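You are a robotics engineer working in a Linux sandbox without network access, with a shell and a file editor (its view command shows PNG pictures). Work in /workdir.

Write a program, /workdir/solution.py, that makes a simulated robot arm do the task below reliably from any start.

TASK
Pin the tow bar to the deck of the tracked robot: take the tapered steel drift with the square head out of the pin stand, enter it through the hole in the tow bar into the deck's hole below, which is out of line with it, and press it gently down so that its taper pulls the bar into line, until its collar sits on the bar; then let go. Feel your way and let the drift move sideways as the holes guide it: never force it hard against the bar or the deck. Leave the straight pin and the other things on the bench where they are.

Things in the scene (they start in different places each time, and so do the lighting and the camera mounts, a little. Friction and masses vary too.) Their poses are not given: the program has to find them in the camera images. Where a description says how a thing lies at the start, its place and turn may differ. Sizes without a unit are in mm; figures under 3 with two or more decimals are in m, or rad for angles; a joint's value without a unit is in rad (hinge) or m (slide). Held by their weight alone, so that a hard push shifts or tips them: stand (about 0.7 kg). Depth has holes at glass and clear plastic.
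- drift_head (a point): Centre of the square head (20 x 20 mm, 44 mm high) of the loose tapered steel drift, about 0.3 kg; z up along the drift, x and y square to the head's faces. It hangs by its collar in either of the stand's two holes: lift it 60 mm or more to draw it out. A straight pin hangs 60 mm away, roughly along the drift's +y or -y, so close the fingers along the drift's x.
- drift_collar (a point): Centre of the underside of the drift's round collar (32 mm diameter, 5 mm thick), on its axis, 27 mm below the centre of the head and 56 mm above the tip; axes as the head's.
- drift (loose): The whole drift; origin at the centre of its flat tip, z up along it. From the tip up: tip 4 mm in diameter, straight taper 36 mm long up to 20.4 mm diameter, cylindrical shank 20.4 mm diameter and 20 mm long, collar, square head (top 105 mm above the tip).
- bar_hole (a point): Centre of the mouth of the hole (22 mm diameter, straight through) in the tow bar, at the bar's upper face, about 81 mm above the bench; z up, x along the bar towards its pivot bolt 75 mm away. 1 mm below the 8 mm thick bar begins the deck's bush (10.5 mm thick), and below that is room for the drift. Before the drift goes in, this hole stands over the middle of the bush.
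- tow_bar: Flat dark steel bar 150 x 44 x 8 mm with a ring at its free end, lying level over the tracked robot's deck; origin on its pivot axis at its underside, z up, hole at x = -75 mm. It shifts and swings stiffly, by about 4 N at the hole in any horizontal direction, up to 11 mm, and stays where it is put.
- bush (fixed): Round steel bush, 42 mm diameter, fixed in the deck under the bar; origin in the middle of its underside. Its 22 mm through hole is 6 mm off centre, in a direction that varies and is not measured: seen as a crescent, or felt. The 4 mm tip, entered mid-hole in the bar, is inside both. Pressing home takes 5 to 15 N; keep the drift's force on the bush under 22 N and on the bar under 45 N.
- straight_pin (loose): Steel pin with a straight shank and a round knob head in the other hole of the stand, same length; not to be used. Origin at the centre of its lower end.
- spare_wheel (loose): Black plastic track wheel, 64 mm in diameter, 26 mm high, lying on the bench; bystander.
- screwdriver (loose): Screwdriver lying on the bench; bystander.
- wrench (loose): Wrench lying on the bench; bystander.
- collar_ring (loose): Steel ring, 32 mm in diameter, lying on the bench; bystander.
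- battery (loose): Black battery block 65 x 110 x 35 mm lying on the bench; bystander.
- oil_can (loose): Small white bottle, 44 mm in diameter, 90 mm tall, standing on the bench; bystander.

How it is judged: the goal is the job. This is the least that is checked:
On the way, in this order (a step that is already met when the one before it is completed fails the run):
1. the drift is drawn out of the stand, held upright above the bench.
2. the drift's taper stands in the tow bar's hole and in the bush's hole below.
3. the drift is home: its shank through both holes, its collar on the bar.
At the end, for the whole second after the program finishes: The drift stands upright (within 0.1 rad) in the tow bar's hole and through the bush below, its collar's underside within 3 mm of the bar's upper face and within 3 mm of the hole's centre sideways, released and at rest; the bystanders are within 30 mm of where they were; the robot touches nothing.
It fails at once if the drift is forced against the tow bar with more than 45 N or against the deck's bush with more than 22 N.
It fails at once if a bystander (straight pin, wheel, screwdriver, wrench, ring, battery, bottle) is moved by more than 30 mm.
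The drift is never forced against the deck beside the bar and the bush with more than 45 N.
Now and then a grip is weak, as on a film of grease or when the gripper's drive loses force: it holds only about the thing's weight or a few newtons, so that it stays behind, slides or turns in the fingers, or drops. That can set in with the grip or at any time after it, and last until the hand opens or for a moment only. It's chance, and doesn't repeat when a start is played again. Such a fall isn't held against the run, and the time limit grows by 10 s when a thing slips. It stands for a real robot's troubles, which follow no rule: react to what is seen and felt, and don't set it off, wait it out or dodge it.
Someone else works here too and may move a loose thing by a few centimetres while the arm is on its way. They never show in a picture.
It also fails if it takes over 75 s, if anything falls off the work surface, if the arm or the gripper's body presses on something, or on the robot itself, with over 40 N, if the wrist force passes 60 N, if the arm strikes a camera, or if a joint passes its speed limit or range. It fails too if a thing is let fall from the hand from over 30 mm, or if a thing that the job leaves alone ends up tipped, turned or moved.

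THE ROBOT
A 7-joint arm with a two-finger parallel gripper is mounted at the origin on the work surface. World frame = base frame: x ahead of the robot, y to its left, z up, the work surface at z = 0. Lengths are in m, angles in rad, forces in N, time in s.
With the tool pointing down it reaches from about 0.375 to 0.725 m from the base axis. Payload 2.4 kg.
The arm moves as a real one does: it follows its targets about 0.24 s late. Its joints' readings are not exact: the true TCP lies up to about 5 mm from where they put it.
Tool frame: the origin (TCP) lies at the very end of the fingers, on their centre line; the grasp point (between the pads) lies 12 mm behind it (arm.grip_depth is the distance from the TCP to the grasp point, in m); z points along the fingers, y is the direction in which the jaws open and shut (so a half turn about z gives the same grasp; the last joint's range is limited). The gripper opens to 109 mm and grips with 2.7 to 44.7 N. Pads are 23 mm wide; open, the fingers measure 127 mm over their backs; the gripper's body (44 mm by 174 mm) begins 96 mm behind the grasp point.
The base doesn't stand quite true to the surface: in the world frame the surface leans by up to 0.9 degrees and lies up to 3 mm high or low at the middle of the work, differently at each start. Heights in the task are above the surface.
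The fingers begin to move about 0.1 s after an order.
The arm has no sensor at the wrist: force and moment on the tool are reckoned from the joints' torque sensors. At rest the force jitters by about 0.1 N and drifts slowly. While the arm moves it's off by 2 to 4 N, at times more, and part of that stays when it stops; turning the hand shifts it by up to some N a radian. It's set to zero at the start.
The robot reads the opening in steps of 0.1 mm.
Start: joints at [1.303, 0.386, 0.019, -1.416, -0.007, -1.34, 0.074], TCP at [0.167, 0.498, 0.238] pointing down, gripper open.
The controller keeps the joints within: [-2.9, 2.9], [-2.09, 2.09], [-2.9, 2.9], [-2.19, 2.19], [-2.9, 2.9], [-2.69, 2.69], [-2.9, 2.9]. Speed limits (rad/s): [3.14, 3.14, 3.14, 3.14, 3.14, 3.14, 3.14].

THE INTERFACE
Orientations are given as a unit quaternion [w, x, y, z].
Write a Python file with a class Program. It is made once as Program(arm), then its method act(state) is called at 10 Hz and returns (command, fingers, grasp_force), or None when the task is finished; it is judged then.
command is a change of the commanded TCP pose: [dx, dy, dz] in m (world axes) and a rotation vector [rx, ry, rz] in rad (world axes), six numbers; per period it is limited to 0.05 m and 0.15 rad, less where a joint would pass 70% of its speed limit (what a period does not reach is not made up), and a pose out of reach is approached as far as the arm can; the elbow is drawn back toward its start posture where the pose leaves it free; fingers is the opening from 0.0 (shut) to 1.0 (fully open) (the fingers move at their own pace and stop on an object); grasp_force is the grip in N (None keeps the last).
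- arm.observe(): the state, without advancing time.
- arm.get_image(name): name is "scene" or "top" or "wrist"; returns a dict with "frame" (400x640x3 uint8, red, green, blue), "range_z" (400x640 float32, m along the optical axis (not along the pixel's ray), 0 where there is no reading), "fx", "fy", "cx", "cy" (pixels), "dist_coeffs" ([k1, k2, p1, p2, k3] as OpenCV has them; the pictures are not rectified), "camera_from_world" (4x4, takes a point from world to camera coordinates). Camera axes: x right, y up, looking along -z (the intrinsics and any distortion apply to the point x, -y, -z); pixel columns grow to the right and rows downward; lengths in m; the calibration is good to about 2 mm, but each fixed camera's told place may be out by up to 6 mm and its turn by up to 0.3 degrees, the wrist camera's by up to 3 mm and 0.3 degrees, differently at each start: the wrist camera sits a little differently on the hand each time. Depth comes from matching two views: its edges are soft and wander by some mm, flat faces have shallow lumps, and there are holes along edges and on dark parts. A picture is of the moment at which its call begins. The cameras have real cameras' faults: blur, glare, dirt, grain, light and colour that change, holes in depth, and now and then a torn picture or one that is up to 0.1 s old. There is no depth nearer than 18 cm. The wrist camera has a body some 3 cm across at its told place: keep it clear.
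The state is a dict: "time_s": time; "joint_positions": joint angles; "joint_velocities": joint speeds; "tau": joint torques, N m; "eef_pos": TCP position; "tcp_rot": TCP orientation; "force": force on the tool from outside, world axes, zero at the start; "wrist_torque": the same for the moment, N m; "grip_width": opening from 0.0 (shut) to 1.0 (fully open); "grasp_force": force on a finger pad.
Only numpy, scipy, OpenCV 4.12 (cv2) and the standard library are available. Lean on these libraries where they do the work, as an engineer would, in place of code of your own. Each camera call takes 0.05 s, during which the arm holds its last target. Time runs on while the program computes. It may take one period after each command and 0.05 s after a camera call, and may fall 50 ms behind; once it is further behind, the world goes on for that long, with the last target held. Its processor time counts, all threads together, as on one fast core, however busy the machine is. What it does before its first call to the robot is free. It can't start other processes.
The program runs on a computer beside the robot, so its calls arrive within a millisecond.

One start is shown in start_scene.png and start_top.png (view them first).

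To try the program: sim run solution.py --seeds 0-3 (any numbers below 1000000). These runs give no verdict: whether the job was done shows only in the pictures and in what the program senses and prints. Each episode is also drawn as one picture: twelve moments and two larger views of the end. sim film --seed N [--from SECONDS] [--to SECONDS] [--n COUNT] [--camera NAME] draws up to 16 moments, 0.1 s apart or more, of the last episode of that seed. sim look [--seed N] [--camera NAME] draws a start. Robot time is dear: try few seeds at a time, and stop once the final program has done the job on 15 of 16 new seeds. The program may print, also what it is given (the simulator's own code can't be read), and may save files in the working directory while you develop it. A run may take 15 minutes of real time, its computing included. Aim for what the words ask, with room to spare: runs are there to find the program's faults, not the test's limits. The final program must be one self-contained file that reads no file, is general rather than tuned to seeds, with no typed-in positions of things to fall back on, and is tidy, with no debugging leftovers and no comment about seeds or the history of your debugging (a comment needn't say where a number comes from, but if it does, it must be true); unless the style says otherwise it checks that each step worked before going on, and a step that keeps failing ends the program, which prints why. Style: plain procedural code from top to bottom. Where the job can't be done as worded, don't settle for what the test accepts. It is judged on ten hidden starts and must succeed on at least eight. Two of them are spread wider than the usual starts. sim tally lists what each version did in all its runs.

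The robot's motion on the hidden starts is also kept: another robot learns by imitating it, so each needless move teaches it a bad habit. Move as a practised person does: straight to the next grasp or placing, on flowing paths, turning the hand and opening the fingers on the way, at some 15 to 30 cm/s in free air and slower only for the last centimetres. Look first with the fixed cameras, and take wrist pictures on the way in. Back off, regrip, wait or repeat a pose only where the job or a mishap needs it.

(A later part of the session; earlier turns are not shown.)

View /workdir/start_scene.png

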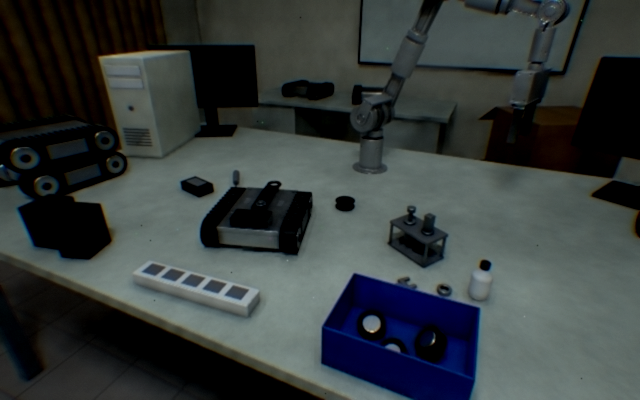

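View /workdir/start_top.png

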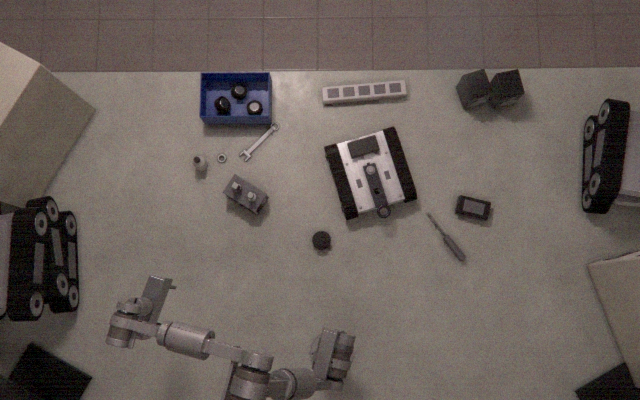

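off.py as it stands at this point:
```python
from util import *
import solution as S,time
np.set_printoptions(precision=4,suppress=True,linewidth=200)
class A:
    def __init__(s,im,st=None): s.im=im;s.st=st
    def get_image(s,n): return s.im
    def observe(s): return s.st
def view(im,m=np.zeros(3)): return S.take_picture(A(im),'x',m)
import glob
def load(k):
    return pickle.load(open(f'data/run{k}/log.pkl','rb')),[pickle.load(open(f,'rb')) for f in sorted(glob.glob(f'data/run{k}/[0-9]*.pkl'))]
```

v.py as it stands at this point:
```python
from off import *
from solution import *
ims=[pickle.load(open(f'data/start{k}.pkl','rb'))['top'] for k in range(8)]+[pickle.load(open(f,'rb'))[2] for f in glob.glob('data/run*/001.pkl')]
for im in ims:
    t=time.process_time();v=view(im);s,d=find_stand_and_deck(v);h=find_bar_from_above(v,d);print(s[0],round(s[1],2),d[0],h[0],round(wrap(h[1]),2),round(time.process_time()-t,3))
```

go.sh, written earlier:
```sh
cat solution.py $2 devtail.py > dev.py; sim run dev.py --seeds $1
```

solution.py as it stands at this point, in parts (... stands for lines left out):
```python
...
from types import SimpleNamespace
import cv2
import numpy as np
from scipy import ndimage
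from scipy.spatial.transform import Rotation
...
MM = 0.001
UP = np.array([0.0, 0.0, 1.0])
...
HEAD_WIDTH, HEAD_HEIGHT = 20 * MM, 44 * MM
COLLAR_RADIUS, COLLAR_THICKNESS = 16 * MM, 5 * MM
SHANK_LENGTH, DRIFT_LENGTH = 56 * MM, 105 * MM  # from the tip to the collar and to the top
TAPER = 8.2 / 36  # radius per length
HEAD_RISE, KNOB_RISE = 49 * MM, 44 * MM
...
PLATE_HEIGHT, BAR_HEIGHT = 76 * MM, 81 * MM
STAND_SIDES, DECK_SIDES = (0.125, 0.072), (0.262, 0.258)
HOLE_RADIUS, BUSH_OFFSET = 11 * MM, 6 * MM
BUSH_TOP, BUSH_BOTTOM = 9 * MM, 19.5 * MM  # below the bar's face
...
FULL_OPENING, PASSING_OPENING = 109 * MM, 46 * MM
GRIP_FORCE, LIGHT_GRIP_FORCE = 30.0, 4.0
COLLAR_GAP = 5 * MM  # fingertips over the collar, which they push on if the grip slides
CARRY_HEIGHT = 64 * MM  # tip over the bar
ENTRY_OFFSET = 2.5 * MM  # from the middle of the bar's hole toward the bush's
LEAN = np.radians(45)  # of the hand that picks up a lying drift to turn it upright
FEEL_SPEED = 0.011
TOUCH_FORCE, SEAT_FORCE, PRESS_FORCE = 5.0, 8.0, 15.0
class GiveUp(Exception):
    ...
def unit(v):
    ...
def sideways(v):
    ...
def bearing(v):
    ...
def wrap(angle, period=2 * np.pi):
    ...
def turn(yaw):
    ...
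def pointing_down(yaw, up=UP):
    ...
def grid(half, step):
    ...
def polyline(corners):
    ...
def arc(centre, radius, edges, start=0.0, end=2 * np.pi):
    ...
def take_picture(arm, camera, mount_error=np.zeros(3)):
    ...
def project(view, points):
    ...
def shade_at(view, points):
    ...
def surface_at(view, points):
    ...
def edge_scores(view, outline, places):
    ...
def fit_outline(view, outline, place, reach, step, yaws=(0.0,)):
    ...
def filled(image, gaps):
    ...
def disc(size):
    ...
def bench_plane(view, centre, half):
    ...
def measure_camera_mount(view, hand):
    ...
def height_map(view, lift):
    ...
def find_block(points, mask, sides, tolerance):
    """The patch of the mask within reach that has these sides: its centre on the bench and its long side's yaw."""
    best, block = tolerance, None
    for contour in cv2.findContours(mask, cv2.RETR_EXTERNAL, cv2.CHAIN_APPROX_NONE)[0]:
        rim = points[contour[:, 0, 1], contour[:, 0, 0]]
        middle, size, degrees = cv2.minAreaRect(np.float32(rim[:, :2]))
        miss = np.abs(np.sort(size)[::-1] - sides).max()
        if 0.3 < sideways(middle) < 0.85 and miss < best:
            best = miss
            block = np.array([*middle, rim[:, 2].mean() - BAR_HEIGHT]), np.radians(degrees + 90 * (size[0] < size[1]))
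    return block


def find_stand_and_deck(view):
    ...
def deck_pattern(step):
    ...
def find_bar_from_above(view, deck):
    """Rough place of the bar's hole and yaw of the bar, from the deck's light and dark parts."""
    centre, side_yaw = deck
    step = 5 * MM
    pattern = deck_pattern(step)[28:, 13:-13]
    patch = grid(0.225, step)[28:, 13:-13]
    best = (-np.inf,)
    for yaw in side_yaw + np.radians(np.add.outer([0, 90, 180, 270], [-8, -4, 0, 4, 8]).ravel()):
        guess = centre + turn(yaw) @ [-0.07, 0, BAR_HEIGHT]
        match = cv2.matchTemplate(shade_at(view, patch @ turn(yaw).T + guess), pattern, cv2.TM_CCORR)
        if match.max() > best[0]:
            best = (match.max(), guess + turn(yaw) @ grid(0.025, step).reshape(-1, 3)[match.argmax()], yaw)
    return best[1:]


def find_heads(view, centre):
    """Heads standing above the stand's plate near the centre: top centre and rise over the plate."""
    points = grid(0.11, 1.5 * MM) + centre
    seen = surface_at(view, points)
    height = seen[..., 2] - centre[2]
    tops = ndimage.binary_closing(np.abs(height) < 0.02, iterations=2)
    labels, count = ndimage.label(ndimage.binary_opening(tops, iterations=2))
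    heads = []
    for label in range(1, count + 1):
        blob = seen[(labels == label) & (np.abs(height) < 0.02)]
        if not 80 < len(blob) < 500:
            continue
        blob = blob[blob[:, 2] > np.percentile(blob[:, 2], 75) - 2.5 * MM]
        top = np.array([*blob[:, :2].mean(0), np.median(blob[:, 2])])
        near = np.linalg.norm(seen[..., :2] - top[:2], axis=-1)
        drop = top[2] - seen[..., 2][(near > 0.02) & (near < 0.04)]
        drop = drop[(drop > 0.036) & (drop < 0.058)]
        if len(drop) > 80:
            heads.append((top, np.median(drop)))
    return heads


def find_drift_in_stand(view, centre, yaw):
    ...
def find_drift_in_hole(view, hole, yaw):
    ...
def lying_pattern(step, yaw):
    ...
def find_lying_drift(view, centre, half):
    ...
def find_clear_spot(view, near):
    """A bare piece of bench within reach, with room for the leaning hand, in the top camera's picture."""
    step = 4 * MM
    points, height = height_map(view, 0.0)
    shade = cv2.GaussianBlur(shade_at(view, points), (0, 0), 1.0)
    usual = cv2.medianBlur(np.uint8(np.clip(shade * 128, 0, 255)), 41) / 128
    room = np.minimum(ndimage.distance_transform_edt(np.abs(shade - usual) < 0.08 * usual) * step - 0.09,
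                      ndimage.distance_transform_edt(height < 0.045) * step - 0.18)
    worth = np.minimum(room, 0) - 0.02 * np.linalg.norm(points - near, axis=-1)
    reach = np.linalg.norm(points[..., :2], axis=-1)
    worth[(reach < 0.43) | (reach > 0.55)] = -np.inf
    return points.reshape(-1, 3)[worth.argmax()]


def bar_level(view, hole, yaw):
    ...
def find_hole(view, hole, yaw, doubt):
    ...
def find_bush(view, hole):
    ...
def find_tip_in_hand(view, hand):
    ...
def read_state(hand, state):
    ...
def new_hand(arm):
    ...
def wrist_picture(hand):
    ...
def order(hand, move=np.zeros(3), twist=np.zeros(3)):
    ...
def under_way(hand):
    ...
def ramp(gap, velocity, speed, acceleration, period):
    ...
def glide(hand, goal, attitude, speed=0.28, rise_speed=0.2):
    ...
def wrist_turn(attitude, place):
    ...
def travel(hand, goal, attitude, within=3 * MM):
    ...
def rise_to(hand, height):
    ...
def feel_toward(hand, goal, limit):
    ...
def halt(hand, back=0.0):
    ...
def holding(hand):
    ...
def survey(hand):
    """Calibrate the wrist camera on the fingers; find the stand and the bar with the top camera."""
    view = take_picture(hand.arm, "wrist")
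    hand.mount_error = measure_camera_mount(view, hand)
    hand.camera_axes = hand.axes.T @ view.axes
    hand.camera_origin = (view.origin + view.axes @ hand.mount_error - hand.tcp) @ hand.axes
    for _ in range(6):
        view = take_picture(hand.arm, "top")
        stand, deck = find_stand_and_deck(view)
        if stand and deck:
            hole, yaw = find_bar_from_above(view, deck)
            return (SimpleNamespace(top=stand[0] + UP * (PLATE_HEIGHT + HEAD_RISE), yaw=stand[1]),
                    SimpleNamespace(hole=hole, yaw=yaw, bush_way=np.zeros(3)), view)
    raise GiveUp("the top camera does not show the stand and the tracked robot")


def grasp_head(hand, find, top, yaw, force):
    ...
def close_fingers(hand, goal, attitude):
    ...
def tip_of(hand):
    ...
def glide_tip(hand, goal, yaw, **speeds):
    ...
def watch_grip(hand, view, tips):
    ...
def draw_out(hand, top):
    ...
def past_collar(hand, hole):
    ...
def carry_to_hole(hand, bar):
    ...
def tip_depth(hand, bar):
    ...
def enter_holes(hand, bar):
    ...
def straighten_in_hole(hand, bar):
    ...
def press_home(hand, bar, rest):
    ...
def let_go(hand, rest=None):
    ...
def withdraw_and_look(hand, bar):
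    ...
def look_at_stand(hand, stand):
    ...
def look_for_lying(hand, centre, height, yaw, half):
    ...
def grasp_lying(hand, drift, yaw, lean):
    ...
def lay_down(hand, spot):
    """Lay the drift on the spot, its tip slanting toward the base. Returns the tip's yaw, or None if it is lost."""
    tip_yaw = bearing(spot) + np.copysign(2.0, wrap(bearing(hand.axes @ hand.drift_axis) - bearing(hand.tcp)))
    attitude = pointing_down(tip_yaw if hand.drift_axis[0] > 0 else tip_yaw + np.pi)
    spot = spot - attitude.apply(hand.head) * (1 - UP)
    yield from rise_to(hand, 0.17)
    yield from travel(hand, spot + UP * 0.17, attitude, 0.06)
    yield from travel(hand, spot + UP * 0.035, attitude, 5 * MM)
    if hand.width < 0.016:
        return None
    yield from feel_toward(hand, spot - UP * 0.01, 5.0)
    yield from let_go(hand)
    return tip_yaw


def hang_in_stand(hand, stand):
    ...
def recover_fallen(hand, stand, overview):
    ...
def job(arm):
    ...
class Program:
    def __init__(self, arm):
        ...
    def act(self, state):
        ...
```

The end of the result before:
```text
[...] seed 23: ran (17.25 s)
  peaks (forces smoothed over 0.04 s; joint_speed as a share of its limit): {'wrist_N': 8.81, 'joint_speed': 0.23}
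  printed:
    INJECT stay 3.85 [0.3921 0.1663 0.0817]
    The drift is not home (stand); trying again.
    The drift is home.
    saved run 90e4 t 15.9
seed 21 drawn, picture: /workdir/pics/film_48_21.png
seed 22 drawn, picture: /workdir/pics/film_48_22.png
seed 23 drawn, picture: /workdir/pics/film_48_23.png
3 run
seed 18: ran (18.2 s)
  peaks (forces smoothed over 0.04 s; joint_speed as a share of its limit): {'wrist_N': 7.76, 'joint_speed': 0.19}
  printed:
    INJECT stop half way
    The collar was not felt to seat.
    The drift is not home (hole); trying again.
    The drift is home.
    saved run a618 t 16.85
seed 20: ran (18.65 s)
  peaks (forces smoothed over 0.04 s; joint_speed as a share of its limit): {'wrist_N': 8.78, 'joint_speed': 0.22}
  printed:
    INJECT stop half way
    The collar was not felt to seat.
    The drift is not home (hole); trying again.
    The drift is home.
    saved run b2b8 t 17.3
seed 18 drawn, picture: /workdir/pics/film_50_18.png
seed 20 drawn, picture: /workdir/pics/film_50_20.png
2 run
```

```bash
cd /workdir; cat > v.py <<'E'
from off import *
from solution import *
log,ims=load('9edd');top=view(ims[1][2]);s,d=find_stand_and_deck(top);print(s,d)
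c=s[0]+UP*.125
for i,(n,st,im) in enumerate(ims[2:32]): print(i+2,round(st['time_s'],2),st['eef_pos'],find_heads(view(im),c))
o=[np.vstack([bright(ims[i][2]['frame']),col(cloud(ims[i][2])[...,2],0,.14)]) for i in(1,8,22)]
cv2.imwrite('pics/v.png',np.hstack(o))
E
python3 v.py
```

View /workdir/pics/v.png

```text
(array([0.6077, 0.3661, 0.0145]), np.float64(1.9756879924647623)) (array([ 0.636 , -0.114 ,  0.0138]), np.float64(3.141592653589793))
2 1.62 [0.4415 0.4151 0.2299] []
3 1.77 [0.4805 0.4025 0.2297] []
4 1.92 [0.5132 0.3909 0.2297] []
5 2.07 [0.5378 0.3818 0.2295] []
6 2.22 [0.5528 0.3765 0.2293] []
7 2.37 [0.5583 0.3756 0.2283] []
8 2.52 [0.5597 0.3763 0.2277] []
9 2.67 [0.5598 0.3769 0.2275] []
10 2.82 [0.5631 0.3728 0.2262] []
11 2.97 [0.5707 0.3522 0.2264] []
12 3.12 [0.58   0.3314 0.2279] []
13 3.27 [0.5826 0.3238 0.2288] []
14 3.42 [0.5828 0.3224 0.2293] []
15 3.57 [0.5824 0.3225 0.2294] []
16 3.72 [0.5822 0.3227 0.2295] []
17 3.87 [0.582  0.3231 0.2295] []
18 4.02 [0.5817 0.3237 0.2295] []
19 4.17 [0.5818 0.3234 0.2295] []
20 4.32 [0.5825 0.3222 0.2295] []
21 4.47 [0.5828 0.3215 0.2295] []
22 4.62 [0.5829 0.3213 0.2295] []
23 4.77 [0.5829 0.3213 0.2295] []
24 4.92 [0.5828 0.3212 0.2295] []
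25 5.07 [0.5828 0.3212 0.2296] []
26 5.22 [0.583  0.3213 0.2299] []
27 5.37 [0.5831 0.3214 0.2302] []
28 5.52 [0.5834 0.3214 0.2324] []
29 5.67 [0.583 0.326 0.227] []
30 5.82 [0.5723 0.3488 0.208 ] []
31 5.97 [0.5626 0.368  0.1909] []
```

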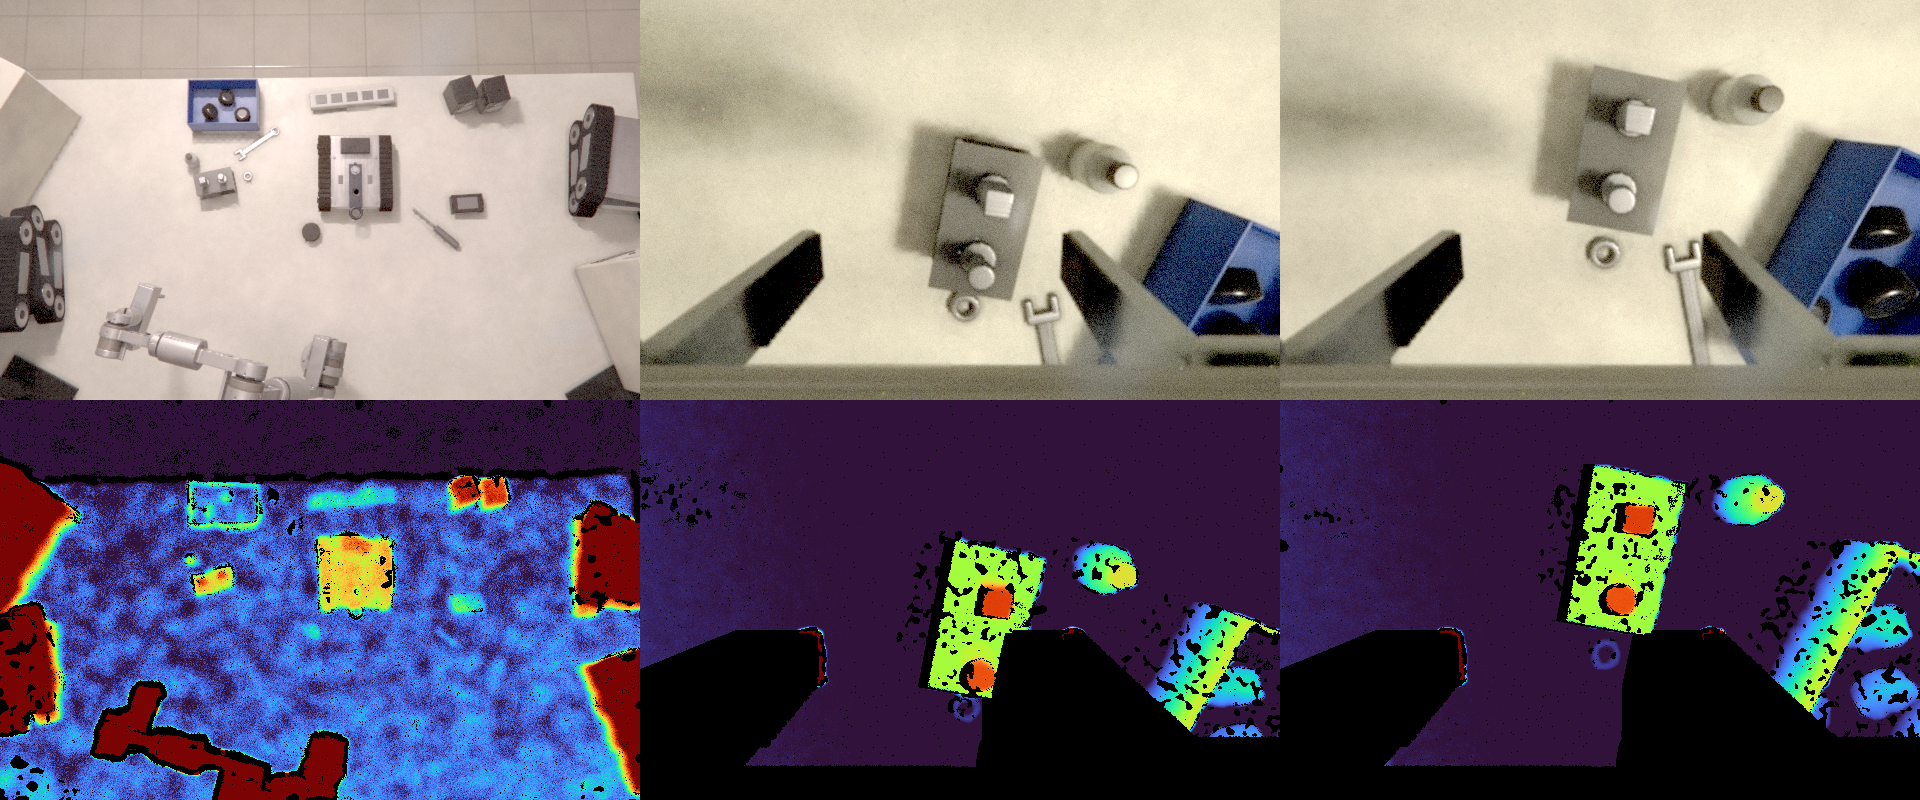

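```bash
cd /workdir; python3 - <<'E'
s=open('solution.py').read()
def rep(a,b):
    global s
    assert s.count(a)==1,(a,s.count(a));s=s.replace(a,b)
rep("""    points = grid(0.11, 1.5 * MM) + centre
""","""    centre = np.r_[centre[:2], bench_plane(view, centre, 0.2)[0] + PLATE_HEIGHT + HEAD_RISE]
    points = grid(0.11, 1.5 * MM) + centre
""")
rep("""            block = np.array([*middle, rim[:, 2].mean() - BAR_HEIGHT]), np.radians""","""            block = np.array([*middle, rim[:, 2].mean()]), np.radians""")
rep("its centre on the bench and its long","its centre and its long")
rep("centre + turn(yaw) @ [-0.07, 0, BAR_HEIGHT]","centre - turn(yaw)[:, 0] * 0.07")
rep("""            return (SimpleNamespace(top=stand[0] + UP * (PLATE_HEIGHT + HEAD_RISE), yaw=stand[1]),
                    SimpleNamespace(hole=hole, yaw""","""            # The top camera's heights are too rough to use; the wrist camera will measure them.
            return (SimpleNamespace(top=np.r_[stand[0][:2], PLATE_HEIGHT + HEAD_RISE], yaw=stand[1]),
                    SimpleNamespace(hole=np.r_[hole[:2], BAR_HEIGHT], yaw""")
rep("return points.reshape(-1, 3)[worth.argmax()]","return points.reshape(-1, 3)[worth.argmax()] * (1 - UP)")
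rep("spot + UP * 0.035, attitude","spot + UP * 0.04, attitude");rep("spot - UP * 0.01, 5.0","spot - UP * 0.015, 5.0")
open('solution.py','w').write(s)
E
cat > v.py <<'E'
from off import *
from solution import *
for f in sorted(glob.glob('data/run*')):
    log,ims=load(f[8:]);top=view(ims[1][2]);s,d=find_stand_and_deck(top);h,y=find_bar_from_above(top,d)
    c=np.r_[s[0][:2],.125];o=[]
    for n,st,im in ims[2:12]:
        if st['grip_width']>.9: o.append(''.join('%d '%round(r*1e3) for _,r in find_heads(view(im),c)) or '-')
    near=[x for x in ims if x[0]=='wrist' and x[1]['grasp_force']>2 and sideways(x[1]['eef_pos']-h)<.03][:1]
    r=near and find_hole(view(near[0][2]),np.r_[h[:2],.081],y,.026)
    print(f[8:],'|'.join(o),r and ((r[0]-np.r_[h[:2],.081])*1000).round(1),r and round(find_bush(view(near[0][2]),r[0])[1],2))
E
OMP_NUM_THREADS=1 python3 v.py
```

```text
0807 -|-|-|44 49 |44 49 |44 49 |44 49 |44 49 |44 49 |44 49  [ 6.9  7.5 -5.3] 0.92
1d64 44 |44 47 |44 48 |44 49 |44 49 |44 49 |44 49 |44 49 |44 49  [] []
2c0e 44 49 |49 |49 |44 49 |44 49 |44 49 |45 49  [-11.5  -9.3  -3.7] 0.8
2d51 -|-|48 |49 44 |48 44 |49 44 |49 44 |49 44  [-1.8 -0.4 -1.3] 0.73
35ae 49 44 |44 |49 44 |49 44 |49 44 |49 44 |49 44 |49 44 |49 44  [-12.3   3.9  -0.3] 0.85
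3d49 -|-|44 48 |44 49 |44 49 |44 49 |45 49 |44 49 |44 49  [ 1.8  2.3 -3.5] 0.87
48d5 44 |-|44 |49 44 |49 44 |49 44 |49 44 |49 44 |49 44 |49 44  [ -0.2 -11.1  -4. ] 0.84
50c4 -|44 |44 49 |44 49 |44 49 |44 49 |44 49 |44 49  [-10.6   0.3  -4.8] 0.86
54d5 -|-|44 49 |44 49 |44 49 |44 49 |44 49 |44 49 |44 49 |44 49  [ 6.4 -5.  -1.6] 0.63
5a27 49 |49 44 |49 44 |49 44 |49 44 |49 44 |49 44  [ 2.9  3.3 -5.5] 0.7
5ccf 44 |44 48 |44 49 |44 49 |44 49 |44 49 |44 49 |44 49 |44 49  [] []
5e46 -|-|49 |49 44 |49 44 |49 44 |49 44 |49 44  [-5.7  4.9  1.9] 0.72
67a2 49 44 |44 |44 |49 44 |49 44 |49 44 |49 44 |49 44  [-0.9  7.5  2.8] 0.89
68cd -|-|49 |44 49 |44 49 |44 49 |44 49 |44 49  [-3.5  4.9  0.3] 0.94
697f -|-|44 49 |44 49 |44 49 |44 49 |44 49 |45 49 |44 49  [  5.7 -10.5  -0.2] 0.34
74a4 49 |48 |48 |44 48 |44 49 |44 49 |44 48  [-5.8 -1.9  5.8] 0.93
89fd -|-|44 49 |44 49 |44 49 |44 49 |44 49 |44 49 |44 49  [  6.2 -13.7  -0.3] 0.33
90e4 44 |49 44 |49 44 |49 44 |49 44 |49 44 |49 44 |49 44 |49 44  [4.7 6.1 6.4] 0.91
9500 43 |44 48 |44 49 |44 49 |44 49 |44 49 |44 49 |44 49 |44 49  [-5.   4.4 -3.8] 0.9
9680 49 |49 |49 |44 49 |44 49 |44 49 |44 49  [] []
9edd -|-|-|49 |49 44 |49 44 |49 44 |49 44 |49 44 |49 44  [] []
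a44e 49 44 |45 |50 45 |49 45 |50 45 |49 45 |50 45 |50 45  [] []
a618 49 |48 |48 |44 49 |44 49 |43 48 |44 48  [-5.9 -1.6  5.8] 0.91
a79d -|-|49 |49 44 |49 44 |49 44 |49 44 |49 44  [-6.9  6.7  1.7] 0.93
a8c8 49 |49 44 |49 44 |49 44 |49 44 |49 44 |49 44  [] []
ad5f 50 45 |44 |50 45 |50 45 |50 45 |50 45 |50 45 |49 45  [-10.4  -1.6  -5.5] 0.79
b2b8 49 44 |44 |44 |49 44 |49 44 |49 44 |49 44 |49 44  [-0.9  7.5  2.8] 0.89
bac3 48 |49 |48 |44 49 |44 49 |44 49 |44 49  [ 1.2 -0.9 -5.2] 0.87
bbf6 -|-|44 49 |44 49 |44 49 |44 49 |44 49 |44 49 |44 49  [-3.5 -4.6  5.1] 0.43
c339 49 |49 |49 |44 49 |44 49 |44 49 |44 49  [-5.1  0.9 -2.8] 0.91
cfb6 -|48 |44 48 |44 49 |44 49 |44 49 |44 49 |44 49  [-8.   3.6 -1. ] 0.91
d385 -|-|44 49 |44 49 |44 49 |44 49 |44 49 |44 49 |44 49  [-1.6  0.3  5.1] 0.53
d818 49 |49 |49 |44 49 |44 49 |44 49 |44 49 |44 49  [-1.8 12.3 -1.8] 0.96
ea72 49 |48 |48 |44 49 |44 49 |43 48 |44 48  [-5.9 -1.6  5.8] 0.9
```

```bash
cd /workdir; sim run solution.py --seeds 100-107
```

```text
seed 100: ran (13.42 s, 0.28 s of it while the program computed)
  peaks (forces smoothed over 0.04 s; joint_speed as a share of its limit): {'wrist_N': 8.75, 'joint_speed': 0.39}
  printed:
    The drift is home.
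seed 101: ran (14.13 s, 0.18 s of it while the program computed)
  peaks (forces smoothed over 0.04 s; joint_speed as a share of its limit): {'wrist_N': 9.59, 'joint_speed': 0.44}
  printed:
    The drift is home.
seed 102: ran (13.7 s)
  peaks (forces smoothed over 0.04 s; joint_speed as a share of its limit): {'wrist_N': 8.54, 'joint_speed': 0.43}
  printed:
    The drift is home.
seed 103: ran (14.35 s, 0.05 s of it while the program computed)
  peaks (forces smoothed over 0.04 s; joint_speed as a share of its limit): {'wrist_N': 7.69, 'joint_speed': 0.35}
  printed:
    The drift is home.
seed 104: ran (13.5 s)
  peaks (forces smoothed over 0.04 s; joint_speed as a share of its limit): {'wrist_N': 7.2, 'joint_speed': 0.35}
  printed:
    The drift is home.
seed 105: ran (14.3 s)
  peaks (forces smoothed over 0.04 s; joint_speed as a share of its limit): {'wrist_N': 8.98, 'joint_speed': 0.34}
  printed:
    The drift is home.
seed 106: ran (13.6 s)
  peaks (forces smoothed over 0.04 s; joint_speed as a share of its limit): {'wrist_N': 8.8, 'joint_speed': 0.35}
  printed:
    The drift is home.
seed 107: ran (13.55 s)
  peaks (forces smoothed over 0.04 s; joint_speed as a share of its limit): {'wrist_N': 9.05, 'joint_speed': 0.35}
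  printed:
    The drift is home.
seed 100 drawn, picture: /workdir/pics/film_58_100.png
seed 101 drawn, picture: /workdir/pics/film_58_101.png
seed 102 drawn, picture: /workdir/pics/film_58_102.png
seed 103 drawn, picture: /workdir/pics/film_58_103.png
seed 104 drawn, picture: /workdir/pics/film_58_104.png
seed 105 drawn, picture: /workdir/pics/film_58_105.png
seed 106 drawn, picture: /workdir/pics/film_58_106.png
seed 107 drawn, picture: /workdir/pics/film_58_107.png
8 run
```

```bash
cd /workdir; sim run solution.py --seeds 108-115 | grep -v drawn; python3 - <<'E'
import cv2,glob,numpy as np
o=[]
for s in range(100,116):
    im=cv2.imread(sorted(glob.glob(f'pics/film_*_{s}.png'))[-1]);c=im[675+120:675+400,130:430].copy();t=cv2.resize(im[675+100:675+270,600+120:600+440],(300,160));c=np.vstack([c,t]);cv2.putText(c,str(s),(5,20),0,.7,(0,255,255),2);o.append(c)
o+=[o[0]*0]*2
cv2.imwrite('pics/v.png',np.vstack([np.hstack(o[i:i+6]) for i in(0,6,12)]))
E
```

View /workdir/pics/v.png

View /workdir/pics/film_58_103.png

```text
seed 108: ran (9.85 s, 0.05 s of it while the program computed)
  peaks (forces smoothed over 0.04 s; joint_speed as a share of its limit): {'wrist_N': 8.4, 'joint_speed': 0.35}
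  printed:
    The drift has slid down into the hole.
    The drift is home.
seed 109: ran (14.42 s, 0.07 s of it while the program computed)
  peaks (forces smoothed over 0.04 s; joint_speed as a share of its limit): {'wrist_N': 9.35, 'joint_speed': 0.46}
  printed:
    The drift is home.
seed 110: ran (13.0 s)
  peaks (forces smoothed over 0.04 s; joint_speed as a share of its limit): {'wrist_N': 9.72, 'joint_speed': 0.44}
  printed:
    The drift is home.
seed 111: ran (13.46 s, 0.06 s of it while the program computed)
  peaks (forces smoothed over 0.04 s; joint_speed as a share of its limit): {'wrist_N': 7.26, 'joint_speed': 0.28}
  printed:
    The drift is home.
seed 112: ran (13.85 s)
  peaks (forces smoothed over 0.04 s; joint_speed as a share of its limit): {'wrist_N': 9.57, 'joint_speed': 0.47}
  printed:
    The drift is home.
seed 113: ran (13.85 s)
  peaks (forces smoothed over 0.04 s; joint_speed as a share of its limit): {'wrist_N': 8.06, 'joint_speed': 0.26}
  printed:
    The drift is home.
seed 114: ran (13.5 s)
  peaks (forces smoothed over 0.04 s; joint_speed as a share of its limit): {'wrist_N': 9.23, 'joint_speed': 0.35}
  printed:
    The drift is home.
seed 115: ran (12.95 s)
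  peaks (forces smoothed over 0.04 s; joint_speed as a share of its limit): {'wrist_N': 8.5, 'joint_speed': 0.35}
  printed:
    The drift is home.
8 run
```

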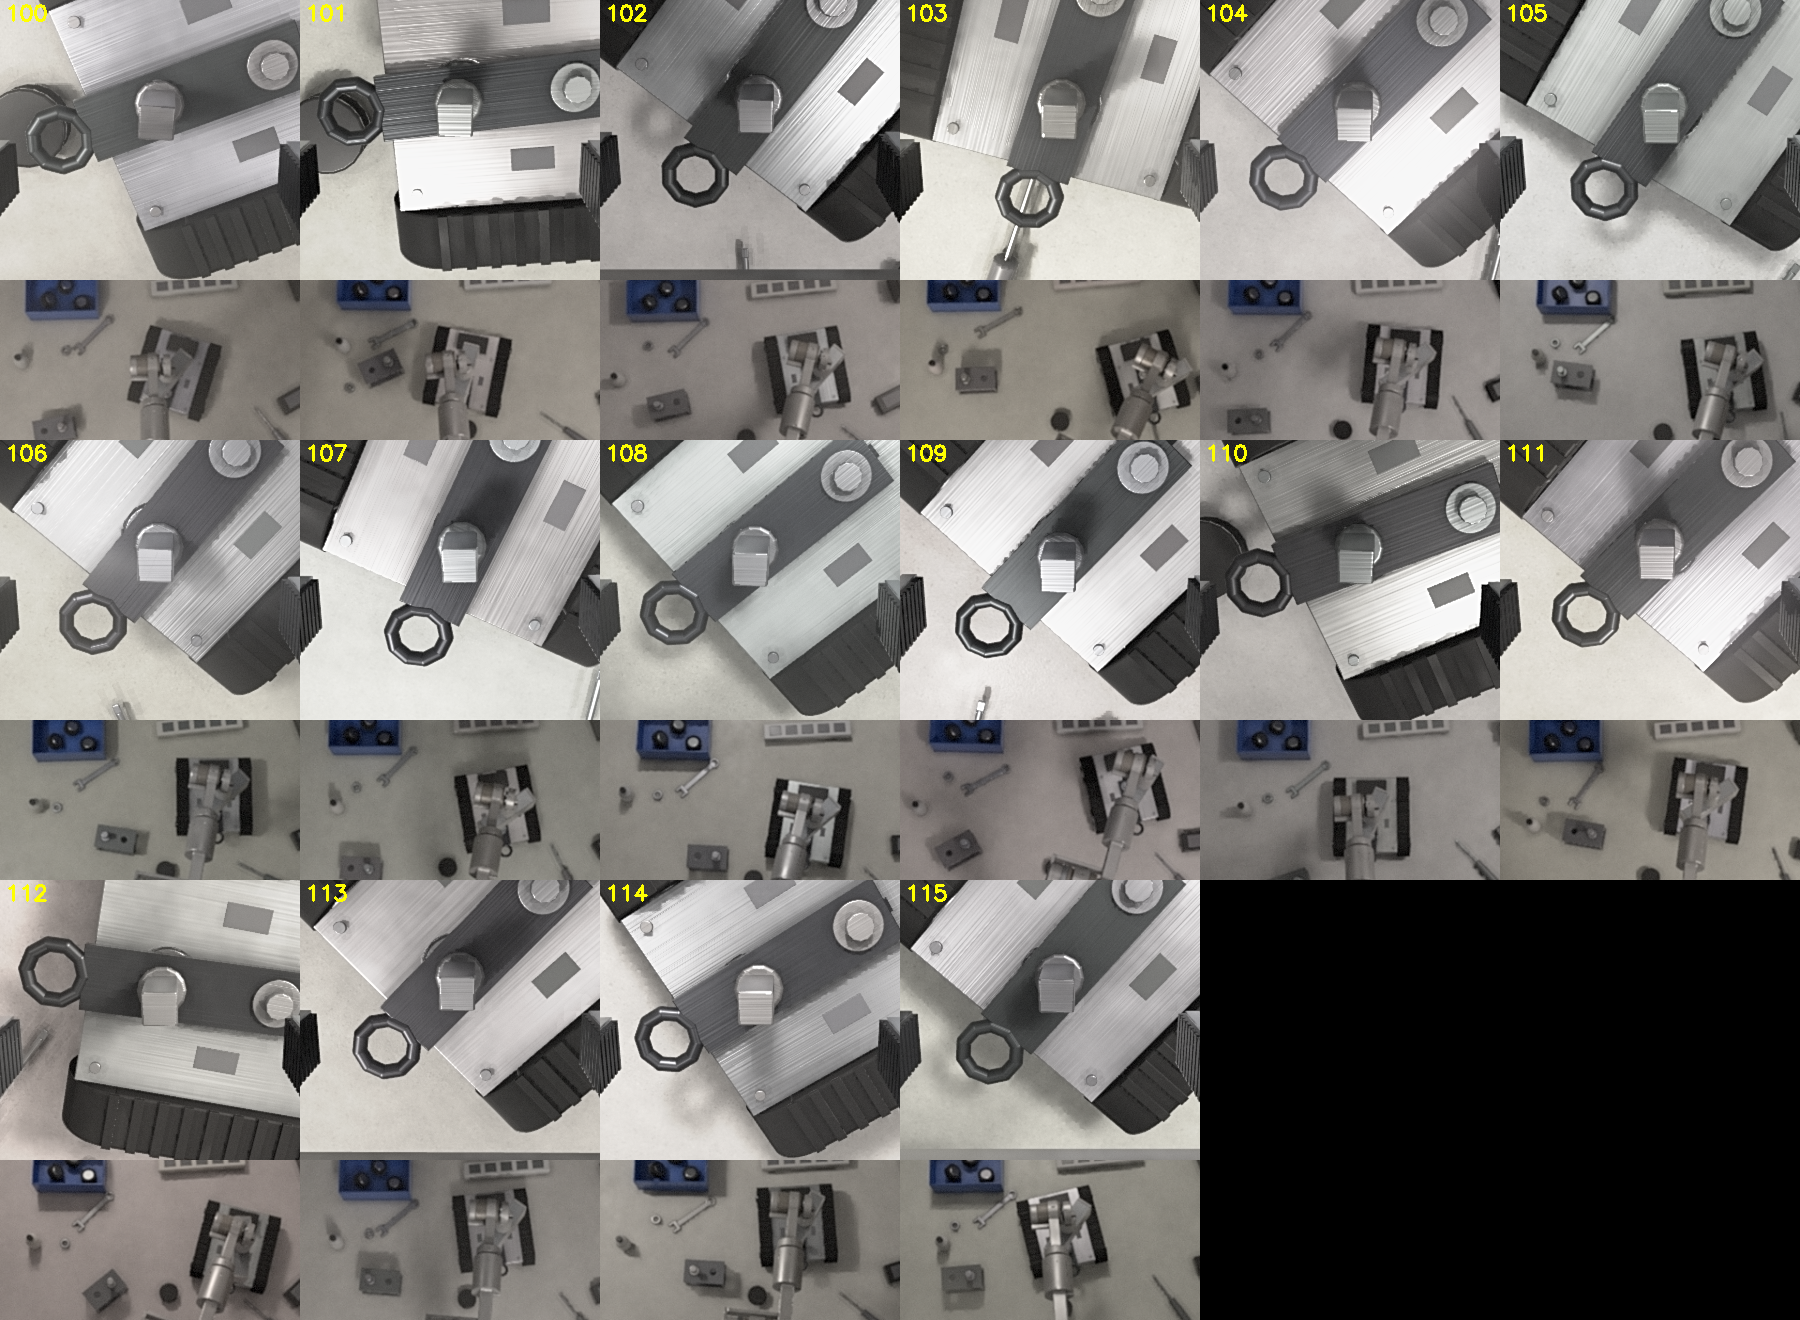

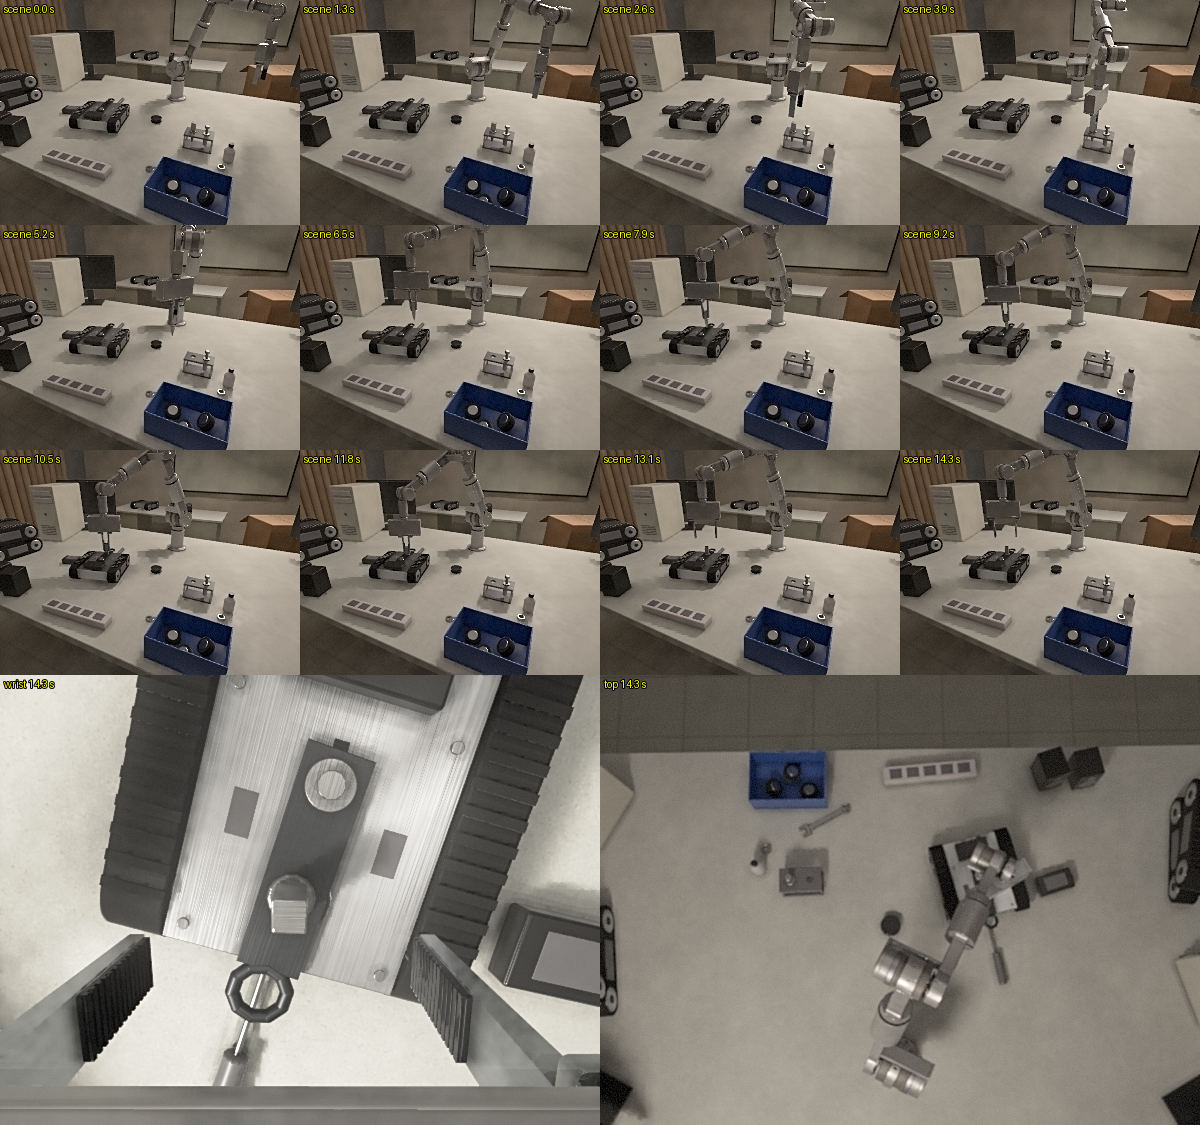

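```bash
cd /workdir; sim film --seed 108 --from 6.6 --to 8.1 --n 12 --camera wrist; sim tally | tail -12
cat > v.py <<'E'
from off import *
from solution import *
import solution as S
log,ims=load('9500');st=dict(ims[0][1]);st['eef_pos']=np.array([.55,-.05,.2]);st['force']=np.zeros(3)
class M:
    def observe(s): return st
    def get_image(s,n): return ims[1][2] if n=='top' else ims[0][2]
h=new_hand(M());stand,bar,ov=survey(h);n=[0]
def fake(v,c,half):
    n[0]+=1
    if n[0]<3: return SimpleNamespace(head=np.array([.5,.05,.013]),axis=unit(np.array([0,1,.12])),hemmed_in=False)
    return SimpleNamespace(head=np.r_[c[:2],.013],axis=unit(turn(bearing(c)+2)[:,0]+UP*.12),hemmed_in=False)
S.find_lying_drift=fake;g=recover_fallen(h,stand,ov);c=next(g)
try:
    while 1:
        st=dict(st);st['time_s']+=.1;st['eef_pos']=st['eef_pos']+0
        h.__dict__.setdefault('cp',st['eef_pos'].copy());h.__dict__.setdefault('cr',Rot.from_quat(st['tcp_rot'],scalar_first=True))
        r=Rot.from_quat(st['tcp_rot'],scalar_first=True);st['eef_pos']=st['eef_pos']+.8*(h.cp-st['eef_pos']);st['tcp_rot']=(Rot.from_rotvec(.8*(h.cr*r.inv()).as_rotvec())*r).as_quat(scalar_first=True)
        h.cp=h.cp+c[0][:3];h.cr=Rot.from_rotvec(c[0][3:])*h.cr;st['grip_width']=max(c[1],20/109);c=g.send(st)
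except StopIteration as e: print('mock recovery ->',e.value,round(st['time_s'],1))
E
python3 v.py; grep -n "print(\|open(\|seed" solution.py; wc -l solution.py
```

```text
picture: /workdir/pics/part_2_108.png
version 6, dev.py: 4 runs, on seeds 1,5-7; peak wrist force 13 N, highest fall 0 mm, largest shift of a thing to be left alone 5 mm
version 7, dev.py: 4 runs, on seeds 8-11; peak wrist force 10 N, highest fall 132 mm, largest shift of a thing to be left alone 4 mm
version 8, dev.py: 2 runs, on seeds 12-13; peak wrist force 8 N, highest fall 15 mm, largest shift of a thing to be left alone 5 mm
version 9, dev.py: 4 runs, on seeds 8-11; peak wrist force 60 N, highest fall 117 mm, largest shift of a thing to be left alone 4 mm
version 10, dev.py: 4 runs, on seeds 8-11; peak wrist force 28 N, highest fall 197 mm, largest shift of a thing to be left alone 10 mm
version 11, dev.py: 4 runs, on seeds 12,14-16; peak wrist force 4 N, highest fall 28 mm, largest shift of a thing to be left alone 6 mm
version 12, dev.py: 2 runs, on seeds 17-18; peak wrist force 21 N, highest fall 0 mm, largest shift of a thing to be left alone 5 mm
version 13, dev.py: 2 runs, on seeds 17,19; peak wrist force 10 N, highest fall 0 mm, largest shift of a thing to be left alone 3 mm
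version 14, dev.py: 2 runs, on seeds 18,20; peak wrist force 24 N, highest fall 3 mm, largest shift of a thing to be left alone 5 mm
version 15, dev.py: 3 runs, on seeds 21-23; peak wrist force 9 N, highest fall 0 mm, largest shift of a thing to be left alone 3 mm
version 16, dev.py: 2 runs, on seeds 18,20; peak wrist force 9 N, highest fall 2 mm, largest shift of a thing to be left alone 5 mm
version 17, solution.py as it stands: 16 runs, on seeds 100-115; peak wrist force 10 N, highest fall 13 mm, largest shift of a thing to be left alone 9 mm
mock recovery -> True 32.6
684:            print("The drift has slid down into the hole.")
687:        print(f"The tip touched at a depth of {depth / MM:.0f} mm; trying beside it.")
890:                print("The fallen drift was not picked up; trying again.")
904:            print("The collar was not felt to seat.")
914:            print("The drift is home.")
916:        print(f"The drift is not home ({place}); trying again.")
931:            print("Stopped:", reason)
934 solution.py
```

View /workdir/pics/part_2_108.png

```bash
cd /workdir; sim tally | head -8; mkdir -p dev; mv cap.py ex1.py util.py v.py off.py kin*.py inj_*.py devtail.py dev.py go.sh out*.txt data dev/; rm -rf __pycache__; ls
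```

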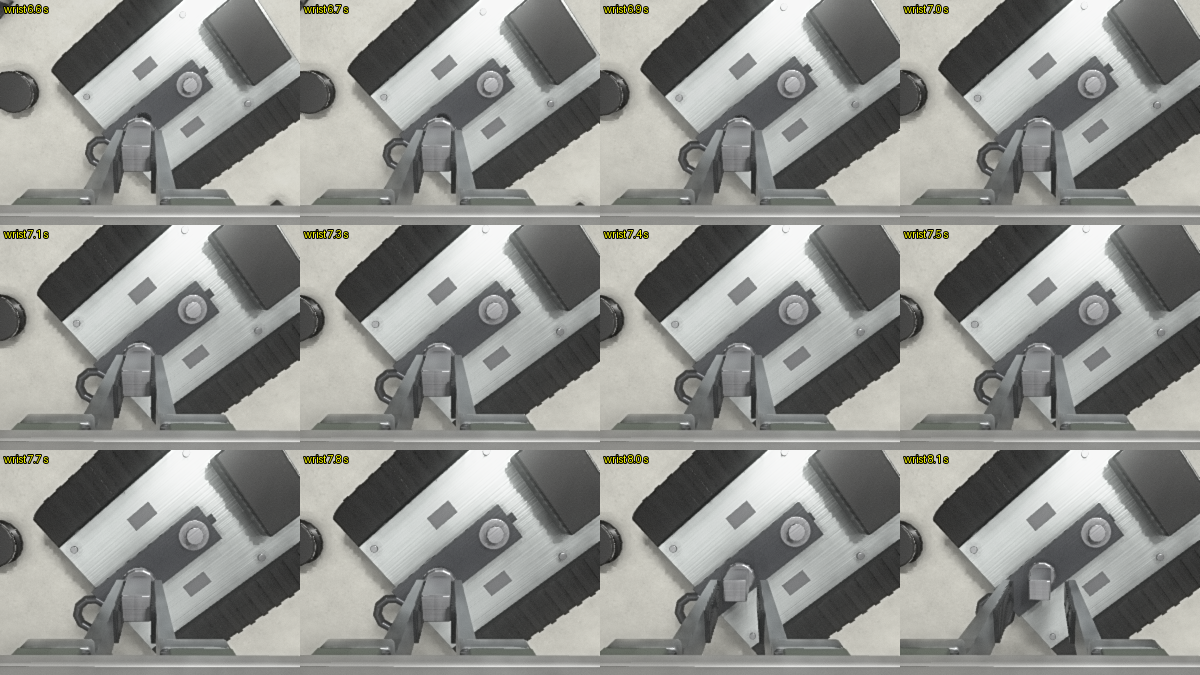

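```text
versions 1-5: 17 runs
version 6, dev.py: 4 runs, on seeds 1,5-7; peak wrist force 13 N, highest fall 0 mm, largest shift of a thing to be left alone 5 mm
version 7, dev.py: 4 runs, on seeds 8-11; peak wrist force 10 N, highest fall 132 mm, largest shift of a thing to be left alone 4 mm
version 8, dev.py: 2 runs, on seeds 12-13; peak wrist force 8 N, highest fall 15 mm, largest shift of a thing to be left alone 5 mm
version 9, dev.py: 4 runs, on seeds 8-11; peak wrist force 60 N, highest fall 117 mm, largest shift of a thing to be left alone 4 mm
version 10, dev.py: 4 runs, on seeds 8-11; peak wrist force 28 N, highest fall 197 mm, largest shift of a thing to be left alone 10 mm
version 11, dev.py: 4 runs, on seeds 12,14-16; peak wrist force 4 N, highest fall 28 mm, largest shift of a thing to be left alone 6 mm
version 12, dev.py: 2 runs, on seeds 17-18; peak wrist force 21 N, highest fall 0 mm, largest shift of a thing to be left alone 5 mm
dev
pics
solution.py
start_scene.png
start_top.png
```

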